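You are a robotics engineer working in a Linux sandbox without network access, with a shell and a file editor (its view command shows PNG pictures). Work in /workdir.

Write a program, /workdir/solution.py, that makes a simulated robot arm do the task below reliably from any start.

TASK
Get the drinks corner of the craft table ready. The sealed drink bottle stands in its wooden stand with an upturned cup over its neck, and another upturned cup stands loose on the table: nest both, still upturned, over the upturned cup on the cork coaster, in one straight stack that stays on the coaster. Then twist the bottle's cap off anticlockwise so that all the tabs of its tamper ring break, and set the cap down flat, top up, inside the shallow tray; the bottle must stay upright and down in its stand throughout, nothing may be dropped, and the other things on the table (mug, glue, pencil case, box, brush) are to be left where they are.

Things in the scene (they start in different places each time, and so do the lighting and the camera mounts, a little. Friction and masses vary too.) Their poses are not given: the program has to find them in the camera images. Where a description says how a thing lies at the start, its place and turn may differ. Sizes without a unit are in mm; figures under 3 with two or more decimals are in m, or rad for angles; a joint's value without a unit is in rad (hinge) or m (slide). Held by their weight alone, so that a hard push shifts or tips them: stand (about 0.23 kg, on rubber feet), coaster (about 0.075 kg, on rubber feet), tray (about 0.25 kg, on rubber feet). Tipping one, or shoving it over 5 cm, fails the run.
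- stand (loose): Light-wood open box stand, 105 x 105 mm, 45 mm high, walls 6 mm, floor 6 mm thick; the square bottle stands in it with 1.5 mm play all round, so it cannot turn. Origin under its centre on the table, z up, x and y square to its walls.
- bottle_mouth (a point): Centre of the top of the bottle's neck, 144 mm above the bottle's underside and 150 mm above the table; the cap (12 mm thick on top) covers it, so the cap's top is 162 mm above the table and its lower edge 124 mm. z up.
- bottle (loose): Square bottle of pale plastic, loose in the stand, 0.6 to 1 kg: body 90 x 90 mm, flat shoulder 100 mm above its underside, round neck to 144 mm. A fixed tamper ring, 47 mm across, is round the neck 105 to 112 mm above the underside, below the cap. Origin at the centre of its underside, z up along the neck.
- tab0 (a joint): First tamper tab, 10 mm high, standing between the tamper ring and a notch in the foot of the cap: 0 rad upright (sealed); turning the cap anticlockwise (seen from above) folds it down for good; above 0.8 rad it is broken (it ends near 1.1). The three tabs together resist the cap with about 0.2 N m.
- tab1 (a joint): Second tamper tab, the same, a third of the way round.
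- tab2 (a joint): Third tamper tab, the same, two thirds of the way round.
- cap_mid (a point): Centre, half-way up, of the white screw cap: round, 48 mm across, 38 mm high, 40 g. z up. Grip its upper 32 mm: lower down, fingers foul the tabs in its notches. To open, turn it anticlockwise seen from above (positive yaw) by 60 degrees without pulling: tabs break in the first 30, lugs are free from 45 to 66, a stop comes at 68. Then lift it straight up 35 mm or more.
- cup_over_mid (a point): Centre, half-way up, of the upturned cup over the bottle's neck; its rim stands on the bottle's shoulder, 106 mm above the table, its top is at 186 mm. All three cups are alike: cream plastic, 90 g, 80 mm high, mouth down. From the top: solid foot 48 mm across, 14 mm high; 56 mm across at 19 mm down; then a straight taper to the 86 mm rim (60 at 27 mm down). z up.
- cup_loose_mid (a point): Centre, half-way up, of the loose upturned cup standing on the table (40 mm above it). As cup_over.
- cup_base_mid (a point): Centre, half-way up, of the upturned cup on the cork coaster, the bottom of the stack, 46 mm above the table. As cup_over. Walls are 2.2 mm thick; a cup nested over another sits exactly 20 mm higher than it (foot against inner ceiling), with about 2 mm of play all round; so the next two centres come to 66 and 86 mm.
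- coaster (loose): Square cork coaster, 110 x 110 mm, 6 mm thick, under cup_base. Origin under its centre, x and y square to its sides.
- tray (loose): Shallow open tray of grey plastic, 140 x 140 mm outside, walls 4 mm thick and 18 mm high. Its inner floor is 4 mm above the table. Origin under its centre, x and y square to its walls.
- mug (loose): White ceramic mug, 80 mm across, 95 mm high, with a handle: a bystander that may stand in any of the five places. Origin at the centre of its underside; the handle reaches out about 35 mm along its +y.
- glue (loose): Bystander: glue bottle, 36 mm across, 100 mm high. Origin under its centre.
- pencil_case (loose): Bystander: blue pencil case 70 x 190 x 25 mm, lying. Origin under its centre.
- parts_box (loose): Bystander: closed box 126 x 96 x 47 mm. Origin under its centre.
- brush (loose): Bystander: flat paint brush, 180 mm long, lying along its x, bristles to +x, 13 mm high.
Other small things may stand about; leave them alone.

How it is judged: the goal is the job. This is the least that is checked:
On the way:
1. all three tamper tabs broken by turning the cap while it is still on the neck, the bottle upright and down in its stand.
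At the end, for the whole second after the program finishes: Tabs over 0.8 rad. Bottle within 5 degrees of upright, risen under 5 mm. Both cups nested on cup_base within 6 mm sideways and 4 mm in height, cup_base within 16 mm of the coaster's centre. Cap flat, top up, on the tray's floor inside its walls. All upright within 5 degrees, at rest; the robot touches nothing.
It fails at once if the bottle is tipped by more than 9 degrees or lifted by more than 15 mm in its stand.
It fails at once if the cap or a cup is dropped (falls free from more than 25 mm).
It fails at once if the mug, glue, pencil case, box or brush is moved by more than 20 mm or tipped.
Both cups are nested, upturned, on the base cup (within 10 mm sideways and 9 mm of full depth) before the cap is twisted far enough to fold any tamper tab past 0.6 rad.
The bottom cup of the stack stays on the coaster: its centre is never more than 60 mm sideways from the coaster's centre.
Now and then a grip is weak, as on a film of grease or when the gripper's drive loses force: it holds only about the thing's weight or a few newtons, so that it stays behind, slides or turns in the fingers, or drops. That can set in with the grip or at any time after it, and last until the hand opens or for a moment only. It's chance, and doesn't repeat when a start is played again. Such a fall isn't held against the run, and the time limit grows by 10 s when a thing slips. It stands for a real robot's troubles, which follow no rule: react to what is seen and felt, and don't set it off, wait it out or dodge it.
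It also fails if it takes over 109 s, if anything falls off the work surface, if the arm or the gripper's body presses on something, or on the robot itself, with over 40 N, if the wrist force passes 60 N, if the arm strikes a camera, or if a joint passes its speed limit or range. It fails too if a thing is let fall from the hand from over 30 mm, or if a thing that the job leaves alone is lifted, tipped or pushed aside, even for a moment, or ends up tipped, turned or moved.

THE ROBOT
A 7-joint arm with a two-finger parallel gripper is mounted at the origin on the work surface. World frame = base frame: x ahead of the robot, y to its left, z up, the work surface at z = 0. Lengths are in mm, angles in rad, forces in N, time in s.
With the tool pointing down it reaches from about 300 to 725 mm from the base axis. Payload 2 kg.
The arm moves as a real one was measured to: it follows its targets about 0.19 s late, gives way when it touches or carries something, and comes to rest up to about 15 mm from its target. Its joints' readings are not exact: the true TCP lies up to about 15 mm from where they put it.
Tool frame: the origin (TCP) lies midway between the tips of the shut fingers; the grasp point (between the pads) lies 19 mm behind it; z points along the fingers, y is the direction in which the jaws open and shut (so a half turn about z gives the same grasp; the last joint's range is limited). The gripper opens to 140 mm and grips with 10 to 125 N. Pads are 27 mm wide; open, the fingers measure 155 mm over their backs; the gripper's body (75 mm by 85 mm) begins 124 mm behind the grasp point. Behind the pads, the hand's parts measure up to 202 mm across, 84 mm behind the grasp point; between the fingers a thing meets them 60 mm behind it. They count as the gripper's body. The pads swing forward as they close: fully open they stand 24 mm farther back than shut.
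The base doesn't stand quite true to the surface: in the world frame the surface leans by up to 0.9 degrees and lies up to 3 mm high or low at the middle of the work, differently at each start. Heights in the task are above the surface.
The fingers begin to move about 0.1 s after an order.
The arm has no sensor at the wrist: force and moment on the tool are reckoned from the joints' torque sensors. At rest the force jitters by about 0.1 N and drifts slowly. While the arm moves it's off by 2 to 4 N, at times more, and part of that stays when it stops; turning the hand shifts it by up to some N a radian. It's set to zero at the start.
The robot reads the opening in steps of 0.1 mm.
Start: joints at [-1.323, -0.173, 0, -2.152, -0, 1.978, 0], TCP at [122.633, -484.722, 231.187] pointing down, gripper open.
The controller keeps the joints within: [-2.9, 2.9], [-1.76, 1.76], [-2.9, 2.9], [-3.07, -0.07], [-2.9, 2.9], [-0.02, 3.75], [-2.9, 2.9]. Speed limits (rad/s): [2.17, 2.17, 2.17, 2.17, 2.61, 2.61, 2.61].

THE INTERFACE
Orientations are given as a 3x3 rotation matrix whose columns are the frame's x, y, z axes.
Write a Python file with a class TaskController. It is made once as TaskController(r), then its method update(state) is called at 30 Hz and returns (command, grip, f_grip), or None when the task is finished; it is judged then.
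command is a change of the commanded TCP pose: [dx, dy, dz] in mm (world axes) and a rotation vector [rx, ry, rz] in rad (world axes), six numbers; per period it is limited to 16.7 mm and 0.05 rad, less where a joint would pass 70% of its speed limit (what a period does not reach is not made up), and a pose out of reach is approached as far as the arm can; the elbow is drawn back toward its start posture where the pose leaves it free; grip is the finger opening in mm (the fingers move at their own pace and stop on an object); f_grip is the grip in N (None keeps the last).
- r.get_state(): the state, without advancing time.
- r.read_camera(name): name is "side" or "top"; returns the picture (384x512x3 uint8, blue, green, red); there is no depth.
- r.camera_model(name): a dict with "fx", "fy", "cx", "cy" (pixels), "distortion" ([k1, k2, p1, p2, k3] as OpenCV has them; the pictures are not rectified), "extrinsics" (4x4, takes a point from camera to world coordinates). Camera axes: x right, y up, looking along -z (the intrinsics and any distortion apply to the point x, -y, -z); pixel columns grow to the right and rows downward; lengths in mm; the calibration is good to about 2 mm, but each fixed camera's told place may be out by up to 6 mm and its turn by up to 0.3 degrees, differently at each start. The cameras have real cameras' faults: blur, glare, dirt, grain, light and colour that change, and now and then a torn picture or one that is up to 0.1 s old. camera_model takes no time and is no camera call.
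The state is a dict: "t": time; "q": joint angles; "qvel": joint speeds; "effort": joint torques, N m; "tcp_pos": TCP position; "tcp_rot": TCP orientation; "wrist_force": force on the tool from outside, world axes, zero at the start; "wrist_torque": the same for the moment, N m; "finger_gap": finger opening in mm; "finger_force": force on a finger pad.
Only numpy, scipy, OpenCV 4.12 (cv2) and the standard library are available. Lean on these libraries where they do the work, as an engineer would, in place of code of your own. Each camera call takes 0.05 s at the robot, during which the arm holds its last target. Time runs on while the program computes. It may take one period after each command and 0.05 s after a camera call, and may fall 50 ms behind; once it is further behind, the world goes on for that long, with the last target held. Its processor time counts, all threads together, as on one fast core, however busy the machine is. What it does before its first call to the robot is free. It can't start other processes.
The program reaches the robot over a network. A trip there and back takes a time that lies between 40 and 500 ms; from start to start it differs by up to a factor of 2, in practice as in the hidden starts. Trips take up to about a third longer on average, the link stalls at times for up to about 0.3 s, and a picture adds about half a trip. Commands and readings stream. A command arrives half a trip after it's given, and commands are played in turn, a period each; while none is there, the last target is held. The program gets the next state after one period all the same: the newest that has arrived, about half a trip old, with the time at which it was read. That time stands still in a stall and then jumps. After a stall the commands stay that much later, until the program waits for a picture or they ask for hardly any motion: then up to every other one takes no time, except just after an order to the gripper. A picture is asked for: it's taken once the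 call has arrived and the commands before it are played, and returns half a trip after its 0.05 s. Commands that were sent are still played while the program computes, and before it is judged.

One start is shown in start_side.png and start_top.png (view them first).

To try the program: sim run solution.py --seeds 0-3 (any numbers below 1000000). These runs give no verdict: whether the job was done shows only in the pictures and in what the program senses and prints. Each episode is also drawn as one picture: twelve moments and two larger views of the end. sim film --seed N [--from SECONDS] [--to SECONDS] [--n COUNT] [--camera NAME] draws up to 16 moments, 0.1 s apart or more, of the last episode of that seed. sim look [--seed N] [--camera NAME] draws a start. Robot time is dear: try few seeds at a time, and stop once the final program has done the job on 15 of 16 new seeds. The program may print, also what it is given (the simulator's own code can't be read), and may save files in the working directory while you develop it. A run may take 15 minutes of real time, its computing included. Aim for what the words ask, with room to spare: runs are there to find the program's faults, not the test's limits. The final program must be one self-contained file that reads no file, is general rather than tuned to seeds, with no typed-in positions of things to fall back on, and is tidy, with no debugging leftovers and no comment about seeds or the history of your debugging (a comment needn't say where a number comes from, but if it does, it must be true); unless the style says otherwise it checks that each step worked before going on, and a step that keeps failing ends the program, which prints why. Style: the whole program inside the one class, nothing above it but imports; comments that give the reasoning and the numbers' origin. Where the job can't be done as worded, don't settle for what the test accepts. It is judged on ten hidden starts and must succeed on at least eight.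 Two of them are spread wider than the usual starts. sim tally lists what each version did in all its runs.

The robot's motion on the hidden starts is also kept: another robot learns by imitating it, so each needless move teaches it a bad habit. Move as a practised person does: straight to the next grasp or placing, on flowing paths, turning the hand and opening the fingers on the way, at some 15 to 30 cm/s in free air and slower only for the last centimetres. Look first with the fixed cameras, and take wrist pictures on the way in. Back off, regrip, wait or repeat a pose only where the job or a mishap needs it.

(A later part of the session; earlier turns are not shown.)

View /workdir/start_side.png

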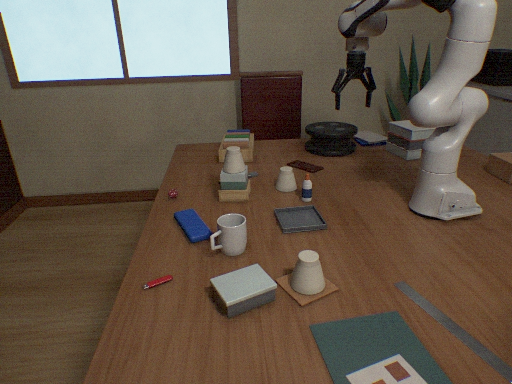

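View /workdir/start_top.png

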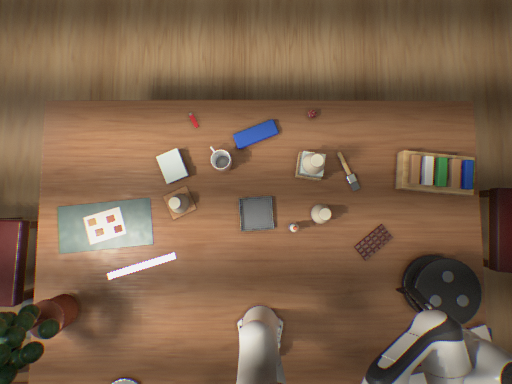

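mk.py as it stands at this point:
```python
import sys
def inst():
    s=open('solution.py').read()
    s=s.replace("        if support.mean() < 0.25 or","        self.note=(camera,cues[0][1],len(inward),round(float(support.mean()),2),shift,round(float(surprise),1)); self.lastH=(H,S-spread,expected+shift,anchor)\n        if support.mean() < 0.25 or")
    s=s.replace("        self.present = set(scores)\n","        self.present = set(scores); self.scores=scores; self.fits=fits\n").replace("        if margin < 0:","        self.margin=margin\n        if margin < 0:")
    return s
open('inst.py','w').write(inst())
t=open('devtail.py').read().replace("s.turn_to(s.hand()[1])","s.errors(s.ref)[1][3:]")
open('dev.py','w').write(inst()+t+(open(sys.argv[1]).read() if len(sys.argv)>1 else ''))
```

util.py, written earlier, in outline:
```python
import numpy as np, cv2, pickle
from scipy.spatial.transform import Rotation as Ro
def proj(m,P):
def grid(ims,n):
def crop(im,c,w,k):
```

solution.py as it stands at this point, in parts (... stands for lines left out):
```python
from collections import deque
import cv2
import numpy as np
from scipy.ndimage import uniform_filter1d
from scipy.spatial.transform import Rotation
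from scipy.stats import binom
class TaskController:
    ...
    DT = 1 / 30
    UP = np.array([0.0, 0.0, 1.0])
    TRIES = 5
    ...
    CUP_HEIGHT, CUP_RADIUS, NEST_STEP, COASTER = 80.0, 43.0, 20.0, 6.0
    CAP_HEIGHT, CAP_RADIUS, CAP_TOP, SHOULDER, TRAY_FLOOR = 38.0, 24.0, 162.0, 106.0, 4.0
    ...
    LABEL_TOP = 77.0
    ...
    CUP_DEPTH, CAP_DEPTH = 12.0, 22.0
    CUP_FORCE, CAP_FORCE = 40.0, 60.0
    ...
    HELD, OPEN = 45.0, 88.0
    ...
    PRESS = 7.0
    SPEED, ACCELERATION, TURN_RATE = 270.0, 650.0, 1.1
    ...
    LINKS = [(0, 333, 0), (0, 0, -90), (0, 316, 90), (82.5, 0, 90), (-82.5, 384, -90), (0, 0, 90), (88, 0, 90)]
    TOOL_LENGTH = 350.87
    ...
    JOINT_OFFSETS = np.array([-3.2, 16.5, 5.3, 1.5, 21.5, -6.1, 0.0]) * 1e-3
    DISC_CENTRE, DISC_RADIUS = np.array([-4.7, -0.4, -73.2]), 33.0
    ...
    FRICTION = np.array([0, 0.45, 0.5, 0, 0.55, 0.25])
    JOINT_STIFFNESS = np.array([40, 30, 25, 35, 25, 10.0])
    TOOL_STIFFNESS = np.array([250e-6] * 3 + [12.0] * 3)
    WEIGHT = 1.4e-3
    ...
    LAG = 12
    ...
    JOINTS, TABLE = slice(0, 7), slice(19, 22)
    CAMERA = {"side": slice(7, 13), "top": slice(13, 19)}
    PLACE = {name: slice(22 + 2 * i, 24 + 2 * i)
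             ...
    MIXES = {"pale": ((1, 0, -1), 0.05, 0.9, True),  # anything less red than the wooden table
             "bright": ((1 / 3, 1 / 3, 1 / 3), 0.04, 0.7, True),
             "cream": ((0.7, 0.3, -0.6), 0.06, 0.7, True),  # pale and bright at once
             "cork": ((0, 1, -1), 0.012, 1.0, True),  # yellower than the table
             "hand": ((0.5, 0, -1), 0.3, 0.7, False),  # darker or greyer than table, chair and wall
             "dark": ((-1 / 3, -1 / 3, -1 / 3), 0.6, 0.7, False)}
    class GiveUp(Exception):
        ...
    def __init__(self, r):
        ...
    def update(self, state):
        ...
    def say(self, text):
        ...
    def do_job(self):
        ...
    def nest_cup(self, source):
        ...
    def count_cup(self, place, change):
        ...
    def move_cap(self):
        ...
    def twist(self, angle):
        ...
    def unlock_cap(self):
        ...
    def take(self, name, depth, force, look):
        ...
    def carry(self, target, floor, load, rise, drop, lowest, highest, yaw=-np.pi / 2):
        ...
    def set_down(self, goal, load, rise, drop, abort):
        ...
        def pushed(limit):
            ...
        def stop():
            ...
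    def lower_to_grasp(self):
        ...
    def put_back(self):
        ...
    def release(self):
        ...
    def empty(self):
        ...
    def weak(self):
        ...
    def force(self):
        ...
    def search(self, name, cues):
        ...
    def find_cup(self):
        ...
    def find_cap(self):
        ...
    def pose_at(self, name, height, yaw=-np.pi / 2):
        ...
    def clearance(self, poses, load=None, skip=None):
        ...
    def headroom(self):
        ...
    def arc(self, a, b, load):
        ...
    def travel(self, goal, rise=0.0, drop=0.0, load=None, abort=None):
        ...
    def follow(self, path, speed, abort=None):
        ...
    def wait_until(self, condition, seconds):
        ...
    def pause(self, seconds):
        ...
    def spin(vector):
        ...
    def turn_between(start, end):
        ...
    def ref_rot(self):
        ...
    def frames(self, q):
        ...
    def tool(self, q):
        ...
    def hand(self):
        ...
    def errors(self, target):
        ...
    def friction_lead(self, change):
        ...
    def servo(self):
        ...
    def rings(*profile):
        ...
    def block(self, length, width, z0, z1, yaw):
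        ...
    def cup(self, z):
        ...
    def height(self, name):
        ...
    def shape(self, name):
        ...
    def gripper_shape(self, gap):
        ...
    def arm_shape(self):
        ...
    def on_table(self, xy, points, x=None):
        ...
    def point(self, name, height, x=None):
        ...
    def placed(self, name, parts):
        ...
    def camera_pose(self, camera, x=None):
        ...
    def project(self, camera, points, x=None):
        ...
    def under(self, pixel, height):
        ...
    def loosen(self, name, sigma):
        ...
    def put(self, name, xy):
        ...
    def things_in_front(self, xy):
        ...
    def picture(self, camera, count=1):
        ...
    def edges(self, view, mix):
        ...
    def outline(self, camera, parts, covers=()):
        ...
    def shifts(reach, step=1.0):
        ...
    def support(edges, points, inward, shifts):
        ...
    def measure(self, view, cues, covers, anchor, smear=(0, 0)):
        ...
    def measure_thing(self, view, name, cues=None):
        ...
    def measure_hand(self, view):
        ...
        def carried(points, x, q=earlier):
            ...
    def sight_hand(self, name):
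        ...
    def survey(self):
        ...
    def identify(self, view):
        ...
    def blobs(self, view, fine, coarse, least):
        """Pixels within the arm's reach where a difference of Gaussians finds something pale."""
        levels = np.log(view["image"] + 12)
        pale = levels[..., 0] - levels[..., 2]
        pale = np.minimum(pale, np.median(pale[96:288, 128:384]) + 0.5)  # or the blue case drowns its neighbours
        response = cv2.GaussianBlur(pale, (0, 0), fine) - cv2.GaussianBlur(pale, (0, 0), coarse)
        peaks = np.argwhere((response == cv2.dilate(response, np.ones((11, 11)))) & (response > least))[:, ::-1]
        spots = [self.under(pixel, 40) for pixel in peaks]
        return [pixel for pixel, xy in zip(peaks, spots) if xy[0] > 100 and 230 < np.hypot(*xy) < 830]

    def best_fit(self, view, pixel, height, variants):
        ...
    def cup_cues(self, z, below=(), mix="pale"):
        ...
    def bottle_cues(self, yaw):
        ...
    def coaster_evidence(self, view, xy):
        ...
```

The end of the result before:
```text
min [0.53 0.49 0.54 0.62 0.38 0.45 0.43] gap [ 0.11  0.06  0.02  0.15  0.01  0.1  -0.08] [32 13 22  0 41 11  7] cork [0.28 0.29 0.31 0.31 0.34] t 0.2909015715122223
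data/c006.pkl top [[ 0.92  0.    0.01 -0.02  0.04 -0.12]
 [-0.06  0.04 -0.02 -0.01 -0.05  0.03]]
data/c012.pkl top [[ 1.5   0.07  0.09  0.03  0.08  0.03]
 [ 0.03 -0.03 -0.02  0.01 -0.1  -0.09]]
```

```bash
cd /workdir; sed -i 's/230 < np.hypot(\*xy) < 830/230 < np.hypot(*xy) < 900/; s/Pixels within the arm.s reach where/Pixels in and around the arm'"'"'s reach where/' solution.py; python3 mk.py; sim run dev.py --seeds 5-8 | grep -v drawn
```

```bash
cd /workdir; cat > cal.py <<'E'
from util import *
import glob,sys
from inst import TaskController as T
from multiprocessing import Pool
class Rp:
    def __init__(s,d): s.d=d; s.used=set(); s.st=d['pics'][0][2]
    def get_state(s): return s.st
    def camera_model(s,n): return s.d[n+'_m']
    def read_camera(s,n):
        k=[i for i,p in enumerate(s.d['pics']) if p[0]==n and p[2]['t']<1.5]; k=([i for i in k if i not in s.used] or k)[0]; s.used.add(k); s.st=s.d['pics'][k][2]; return s.d['pics'][k][1]
class C(T):
    def measure(s,view,cues,*a,**k):
        s.note=None; x0=s.x.copy(); v=T.measure(s,view,cues,*a,**k)
        if v:
            H,R,z,anchor=s.lastH; cam=view['camera']; e=s.project(cam,anchor(x0),x0); Hd=np.zeros((2,3)); D=s.DISC_CENTRE
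            if cues[0][1]=='dark':
                for j in range(3): s.DISC_CENTRE=D+np.eye(3)[j]; Hd[:,j]=s.project(cam,anchor(x0),x0)-e
                s.DISC_CENTRE=D
            st=view['state']; s.obs.append(dict(H=H,Hd=Hd,R=R,r=z-e+H@x0,kind=cues[0][1],cam=cam,t=st['t'],pos=st['tcp_pos'],yaw=np.degrees(np.arctan2(st['tcp_rot'][1,0],st['tcp_rot'][0,0])),v=np.abs(st['qvel']).max(),sc=s.note[3],gap=st['finger_gap']))
        return v
def episode(f):
    d=pickle.load(open(f,'rb')); r=Rp(d); c=C(r); c.obs=[]; P0=c.P.copy(); c.survey()
    for n,im,st in d['pics']:
        if st['t']>2.5:
            r.read_camera=lambda n:im; r.st=st; c.measure_hand(c.picture(n))
    x0=c.x.copy(); x0[:22]=0; x0[:7]=T.JOINT_OFFSETS
    return c.obs,P0,x0,f
if __name__=='__main__':
    E=Pool(4).map(episode,sorted(glob.glob('runs/*_0.pkl')+glob.glob('data/e*.pkl'))); pickle.dump(E,open('E.pkl','wb'))
    from scipy.linalg import block_diag
    def solve(sj,cams=0,show=False):
        A=np.diag(1/np.r_[[.02]*7,[1e-9]*12 if not cams else [2,2,2,.002,.002,.002]*2,[5]*3]**2); b=np.zeros(22); ll=0; keep=[]
        for obs,P0,x0,f in E:
            P0=P0.copy(); P0[:7,:7]=np.eye(7)*sj**2; H=np.vstack([o['H'] for o in obs]); R=block_diag(*[o['R'] for o in obs]); r=np.concatenate([o['r'] for o in obs])-H@x0
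            G=np.c_[H[:,:19],np.vstack([o['Hd'] for o in obs])]; S=H@P0@H.T+R; Si=np.linalg.inv(S); A+=G.T@Si@G; b+=G.T@Si@r; ll+=r@Si@r+np.linalg.slogdet(S)[1]; keep.append((G,Si,r,R,H,P0))
        mu=np.linalg.solve(A,b); print(sj,cams,'nll %.1f'%((ll-b@mu)/2),'joints',(T.JOINT_OFFSETS+mu[:7])*1e3,'disc',T.DISC_CENTRE+mu[19:],mu[7:19]*np.tile([1,1,1,1e3,1e3,1e3],2) if cams else '')
        if show:
            rows=[]
            for (obs,P0,x0,f),(G,Si,r,R,H,P0) in zip(E,keep):
                res=(R@Si@(r-G@mu)).reshape(-1,2); xx=P0@H.T@Si@(r-G@mu); print(f,xx[:7]*1e3,xx[7:22]*np.r_[np.tile([1,1,1,1e3,1e3,1e3],2),1,57,57])
                rows+=[(o['kind']+o['cam'],o['yaw'],o['t'],o['v'],o['sc'],*q) for o,q in zip(obs,res)]
            def st(name,cond):
                a=np.array([r[4:] for r in rows if cond(r)])
                if len(a): print(name,len(a),a.mean(0),a.std(0))
            for k in('paletop','creamside'): st(k,lambda r:r[0]==k)
            st('disc still',lambda r:r[0]=='darktop' and r[3]<.06); st('disc moving',lambda r:r[0]=='darktop' and r[3]>=.06)
            st('hand start',lambda r:r[0]=='handside' and r[2]<2.5)
            for a,b in((-180,-105),(-105,-75),(-75,-30),(-30,30),(30,180)): st('hand %d..%d'%(a,b),lambda r:r[0]=='handside' and r[2]>2.5 and a<r[1]<=b)
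    for sj in(.001,.002,.003,.005): solve(sj)
    solve(.0025,1); solve(.0025,0,True)
E
OMP_NUM_THREADS=1 python3 cal.py
```

```text
seed 5: ran (35.11 s, 0.47 s of it while the program computed)
  peaks (forces smoothed over 0.04 s; joint_speed as a share of its limit): {'wrist_N': 8.85, 'joint_speed': 0.43}
  printed:
      5.7 s  grip at 'loose': 45.0 mm, 40 N
      8.7 s  set down on 'stack', -1.1 mm from the expected height
     13.6 s  grip at 'bottle': 45.0 mm, 40 N
     17.7 s  set down on 'stack', -2.0 mm from the expected height
     22.2 s  grip at 'bottle': 44.6 mm, 59 N
     22.9 s  cap left behind
     26.8 s  grip at 'bottle': 44.5 mm, 60 N
     32.0 s  set down on 'tray', +0.6 mm from the expected height
     33.3 s  finished
    log runs/50985_0.pkl
seed 6: ran (34.11 s, 0.47 s of it while the program computed)
  peaks (forces smoothed over 0.04 s; joint_speed as a share of its limit): {'wrist_N': 5.14, 'joint_speed': 0.43}
  printed:
      7.4 s  grip at 'loose': 45.2 mm, 41 N
     10.4 s  set down on 'stack', -0.5 mm from the expected height
     15.6 s  grip at 'bottle': 45.3 mm, 40 N
     19.8 s  set down on 'stack', -3.4 mm from the expected height
     24.7 s  grip at 'bottle': 44.8 mm, 59 N
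     30.8 s  set down on 'tray', +0.9 mm from the expected height
     32.2 s  finished
    log runs/90986_0.pkl
seed 7: ran (32.19 s, 0.5 s of it while the program computed)
  peaks (forces smoothed over 0.04 s; joint_speed as a share of its limit): {'wrist_N': 6.8, 'joint_speed': 0.43}
  printed:
      8.1 s  grip at 'loose': 45.4 mm, 40 N
     11.7 s  set down on 'stack', -1.8 mm from the expected height
     16.4 s  grip at 'bottle': 45.2 mm, 41 N
     19.8 s  set down on 'stack', -1.5 mm from the expected height
     23.4 s  grip at 'bottle': 44.7 mm, 59 N
     28.9 s  set down on 'tray', -2.0 mm from the expected height
     30.3 s  finished
    log runs/29183_0.pkl
seed 8: ran (33.2 s, 0.5 s of it while the program computed)
  peaks (forces smoothed over 0.04 s; joint_speed as a share of its limit): {'wrist_N': 6.39, 'joint_speed': 0.42}
  printed:
      8.4 s  grip at 'loose': 45.2 mm, 41 N
     12.1 s  set down on 'stack', +1.4 mm from the expected height
     16.1 s  grip at 'bottle': 45.2 mm, 40 N
     19.3 s  set down on 'stack', -0.6 mm from the expected height
     23.2 s  grip at 'bottle': 44.8 mm, 59 N
     29.5 s  set down on 'tray', -2.5 mm from the expected height
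     31.0 s  finished
    log runs/76778_0.pkl
4 run
```

```text
0.001 0 nll 198.2 joints [  1.5    9.93   0.84   0.73  16.01 -13.63   0.  ] disc [ -1.76   0.63 -70.62] 
0.002 0 nll 203.2 joints [  1.63  10.11   0.83   1.    15.68 -13.81   0.  ] disc [ -1.81   0.78 -70.55] 
0.003 0 nll 209.2 joints [  1.75  10.28   0.71   1.27  15.68 -13.95   0.  ] disc [ -1.84   0.81 -70.5 ] 
0.005 0 nll 221.1 joints [  1.93  10.56   0.34   1.69  16.12 -14.16   0.  ] disc [ -1.88   0.73 -70.46] 
0.0025 1 nll 195.6 joints [  0.56   9.17   0.32   0.53  19.16 -14.82   0.  ] disc [ -1.85  -0.28 -70.05] [-0.77 -2.44 -0.66 -0.13 -3.26  0.02  0.    0.81 -0.33 -3.41 -1.04  0.44]
0.0025 0 nll 206.1 joints [  1.7   10.2    0.78   1.14  15.65 -13.89   0.  ] disc [ -1.82   0.81 -70.53] 
data/e000.pkl [-0.08 -0.06  0.74 -0.68 -1.03 -0.59  0.  ] [-1.63 -3.72  1.04  4.34 -1.35  1.73  3.56 -3.81  1.17 -2.85 -2.8   0.11 -1.49  0.24  0.48]
data/e001.pkl [ 0.3  -0.33  0.74  1.48 -0.57 -0.43  0.  ] [ 0.01 -4.6  -1.37  1.46 -2.52  1.14 -1.97  1.16 -2.1  -0.44 -2.68  0.13 -1.68 -0.    0.25]
data/e002.pkl [-0.59  1.44  0.35 -1.54  0.13  0.23  0.  ] [-0.32  1.25 -1.95 -2.61 -6.2  -1.65  1.93 -1.69  4.39 -4.07 -0.25  2.2   1.86 -0.2   0.06]
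data/e003.pkl [ 0.14 -0.52  0.66 -0.57  1.8  -0.91  0.  ] [ 1.69 -1.96 -3.68 -4.02 -0.39 -1.18 -0.69  0.27  2.72 -2.44 -1.96  3.16 -0.65 -0.06  0.38]
runs/29183_0.pkl [ 0.85 -0.21  0.16  0.69  0.28  1.6   0.  ] [-0.85 -2.26  2.23  2.02 -1.82 -0.41  2.65  0.68 -0.83 -0.19  1.74 -0.65  0.54  0.62  0.5 ]
runs/45308_0.pkl [ 0.07 -0.95 -0.21  1.28 -0.71 -0.49  0.  ] [ 0.35 -2.24  0.17  2.63 -1.    1.11 -1.43  0.08 -2.11  0.79 -1.54  0.01 -2.24 -0.03  0.27]
runs/46776_0.pkl [-0.43 -0.14 -0.54  1.75 -0.35  0.23  0.  ] [-1.86 -2.59  2.18 -1.12 -0.78 -0.51 -2.48 -0.14 -5.25 -1.54  0.11  0.98 -0.54 -0.06  0.5 ]
runs/50985_0.pkl [-0.18  0.05 -0.12 -2.44  0.64 -1.15  0.  ] [ 1.76  1.57 -0.9  -1.37  0.04 -0.63 -0.5  -0.78  4.52 -0.34 -1.77  1.81 -1.94 -0.06  0.53]
runs/52609_0.pkl [-0.27  1.48 -0.14 -1.06  0.53  0.49  0.  ] [ 0.19  0.48  1.61  0.53 -3.15 -1.07  3.04 -2.13  0.67 -2.96  0.58  2.05  2.37 -0.21  0.1 ]
runs/54614_0.pkl [-0.18 -0.26 -1.12 -0.13 -0.26 -0.34  0.  ] [-1.87 -2.18  0.09  1.76 -1.91  1.41  2.5  -4.01 -1.04 -3.82 -3.55 -0.17 -0.68  0.25  0.29]
runs/57585_0.pkl [ 0.1   1.33 -0.17  0.22  0.1   0.32  0.  ] [-0.22 -1.25  1.25 -0.61 -2.7  -0.47 -2.6  -0.67 -1.75 -1.34  2.09  0.99  0.97  0.2   0.74]
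runs/76778_0.pkl [ 0.13 -1.36 -0.45  0.5   0.22  0.15  0.  ] [ 1.16  0.11 -2.41  3.71 -1.75  1.47  1.06  2.41 -0.73  0.16  0.16 -1.67 -0.07  0.08 -0.09]
runs/90986_0.pkl [ 0.23 -0.57  0.04  0.51 -0.89  0.77  0.  ] [-0.   -3.75 -1.14  0.68 -0.01  3.09  1.94 -0.41 -0.4  -0.31  0.2  -1.47  1.35  0.1   0.08]
paletop 52 [ 0.67 -0.01  0.01] [0.05 0.06 0.12]
creamside 39 [ 0.63 -0.03  0.  ] [0.11 0.15 0.17]
disc still 29 [ 0.66 -0.    0.02] [0.06 0.16 0.17]
disc moving 25 [ 0.63 -0.02 -0.02] [0.07 0.18 0.14]
hand start 13 [ 0.62  0.02 -0.13] [0.08 0.11 0.16]
hand -180..-105 1 [0.61 0.02 0.02] [0. 0. 0.]
hand -105..-75 33 [0.6  0.01 0.07] [0.1  0.14 0.22]
hand -30..30 8 [ 0.5   0.17 -0.47] [0.09 0.27 0.56]
hand 30..180 8 [ 0.6  -0.14  0.07] [0.03 0.27 0.42]
```

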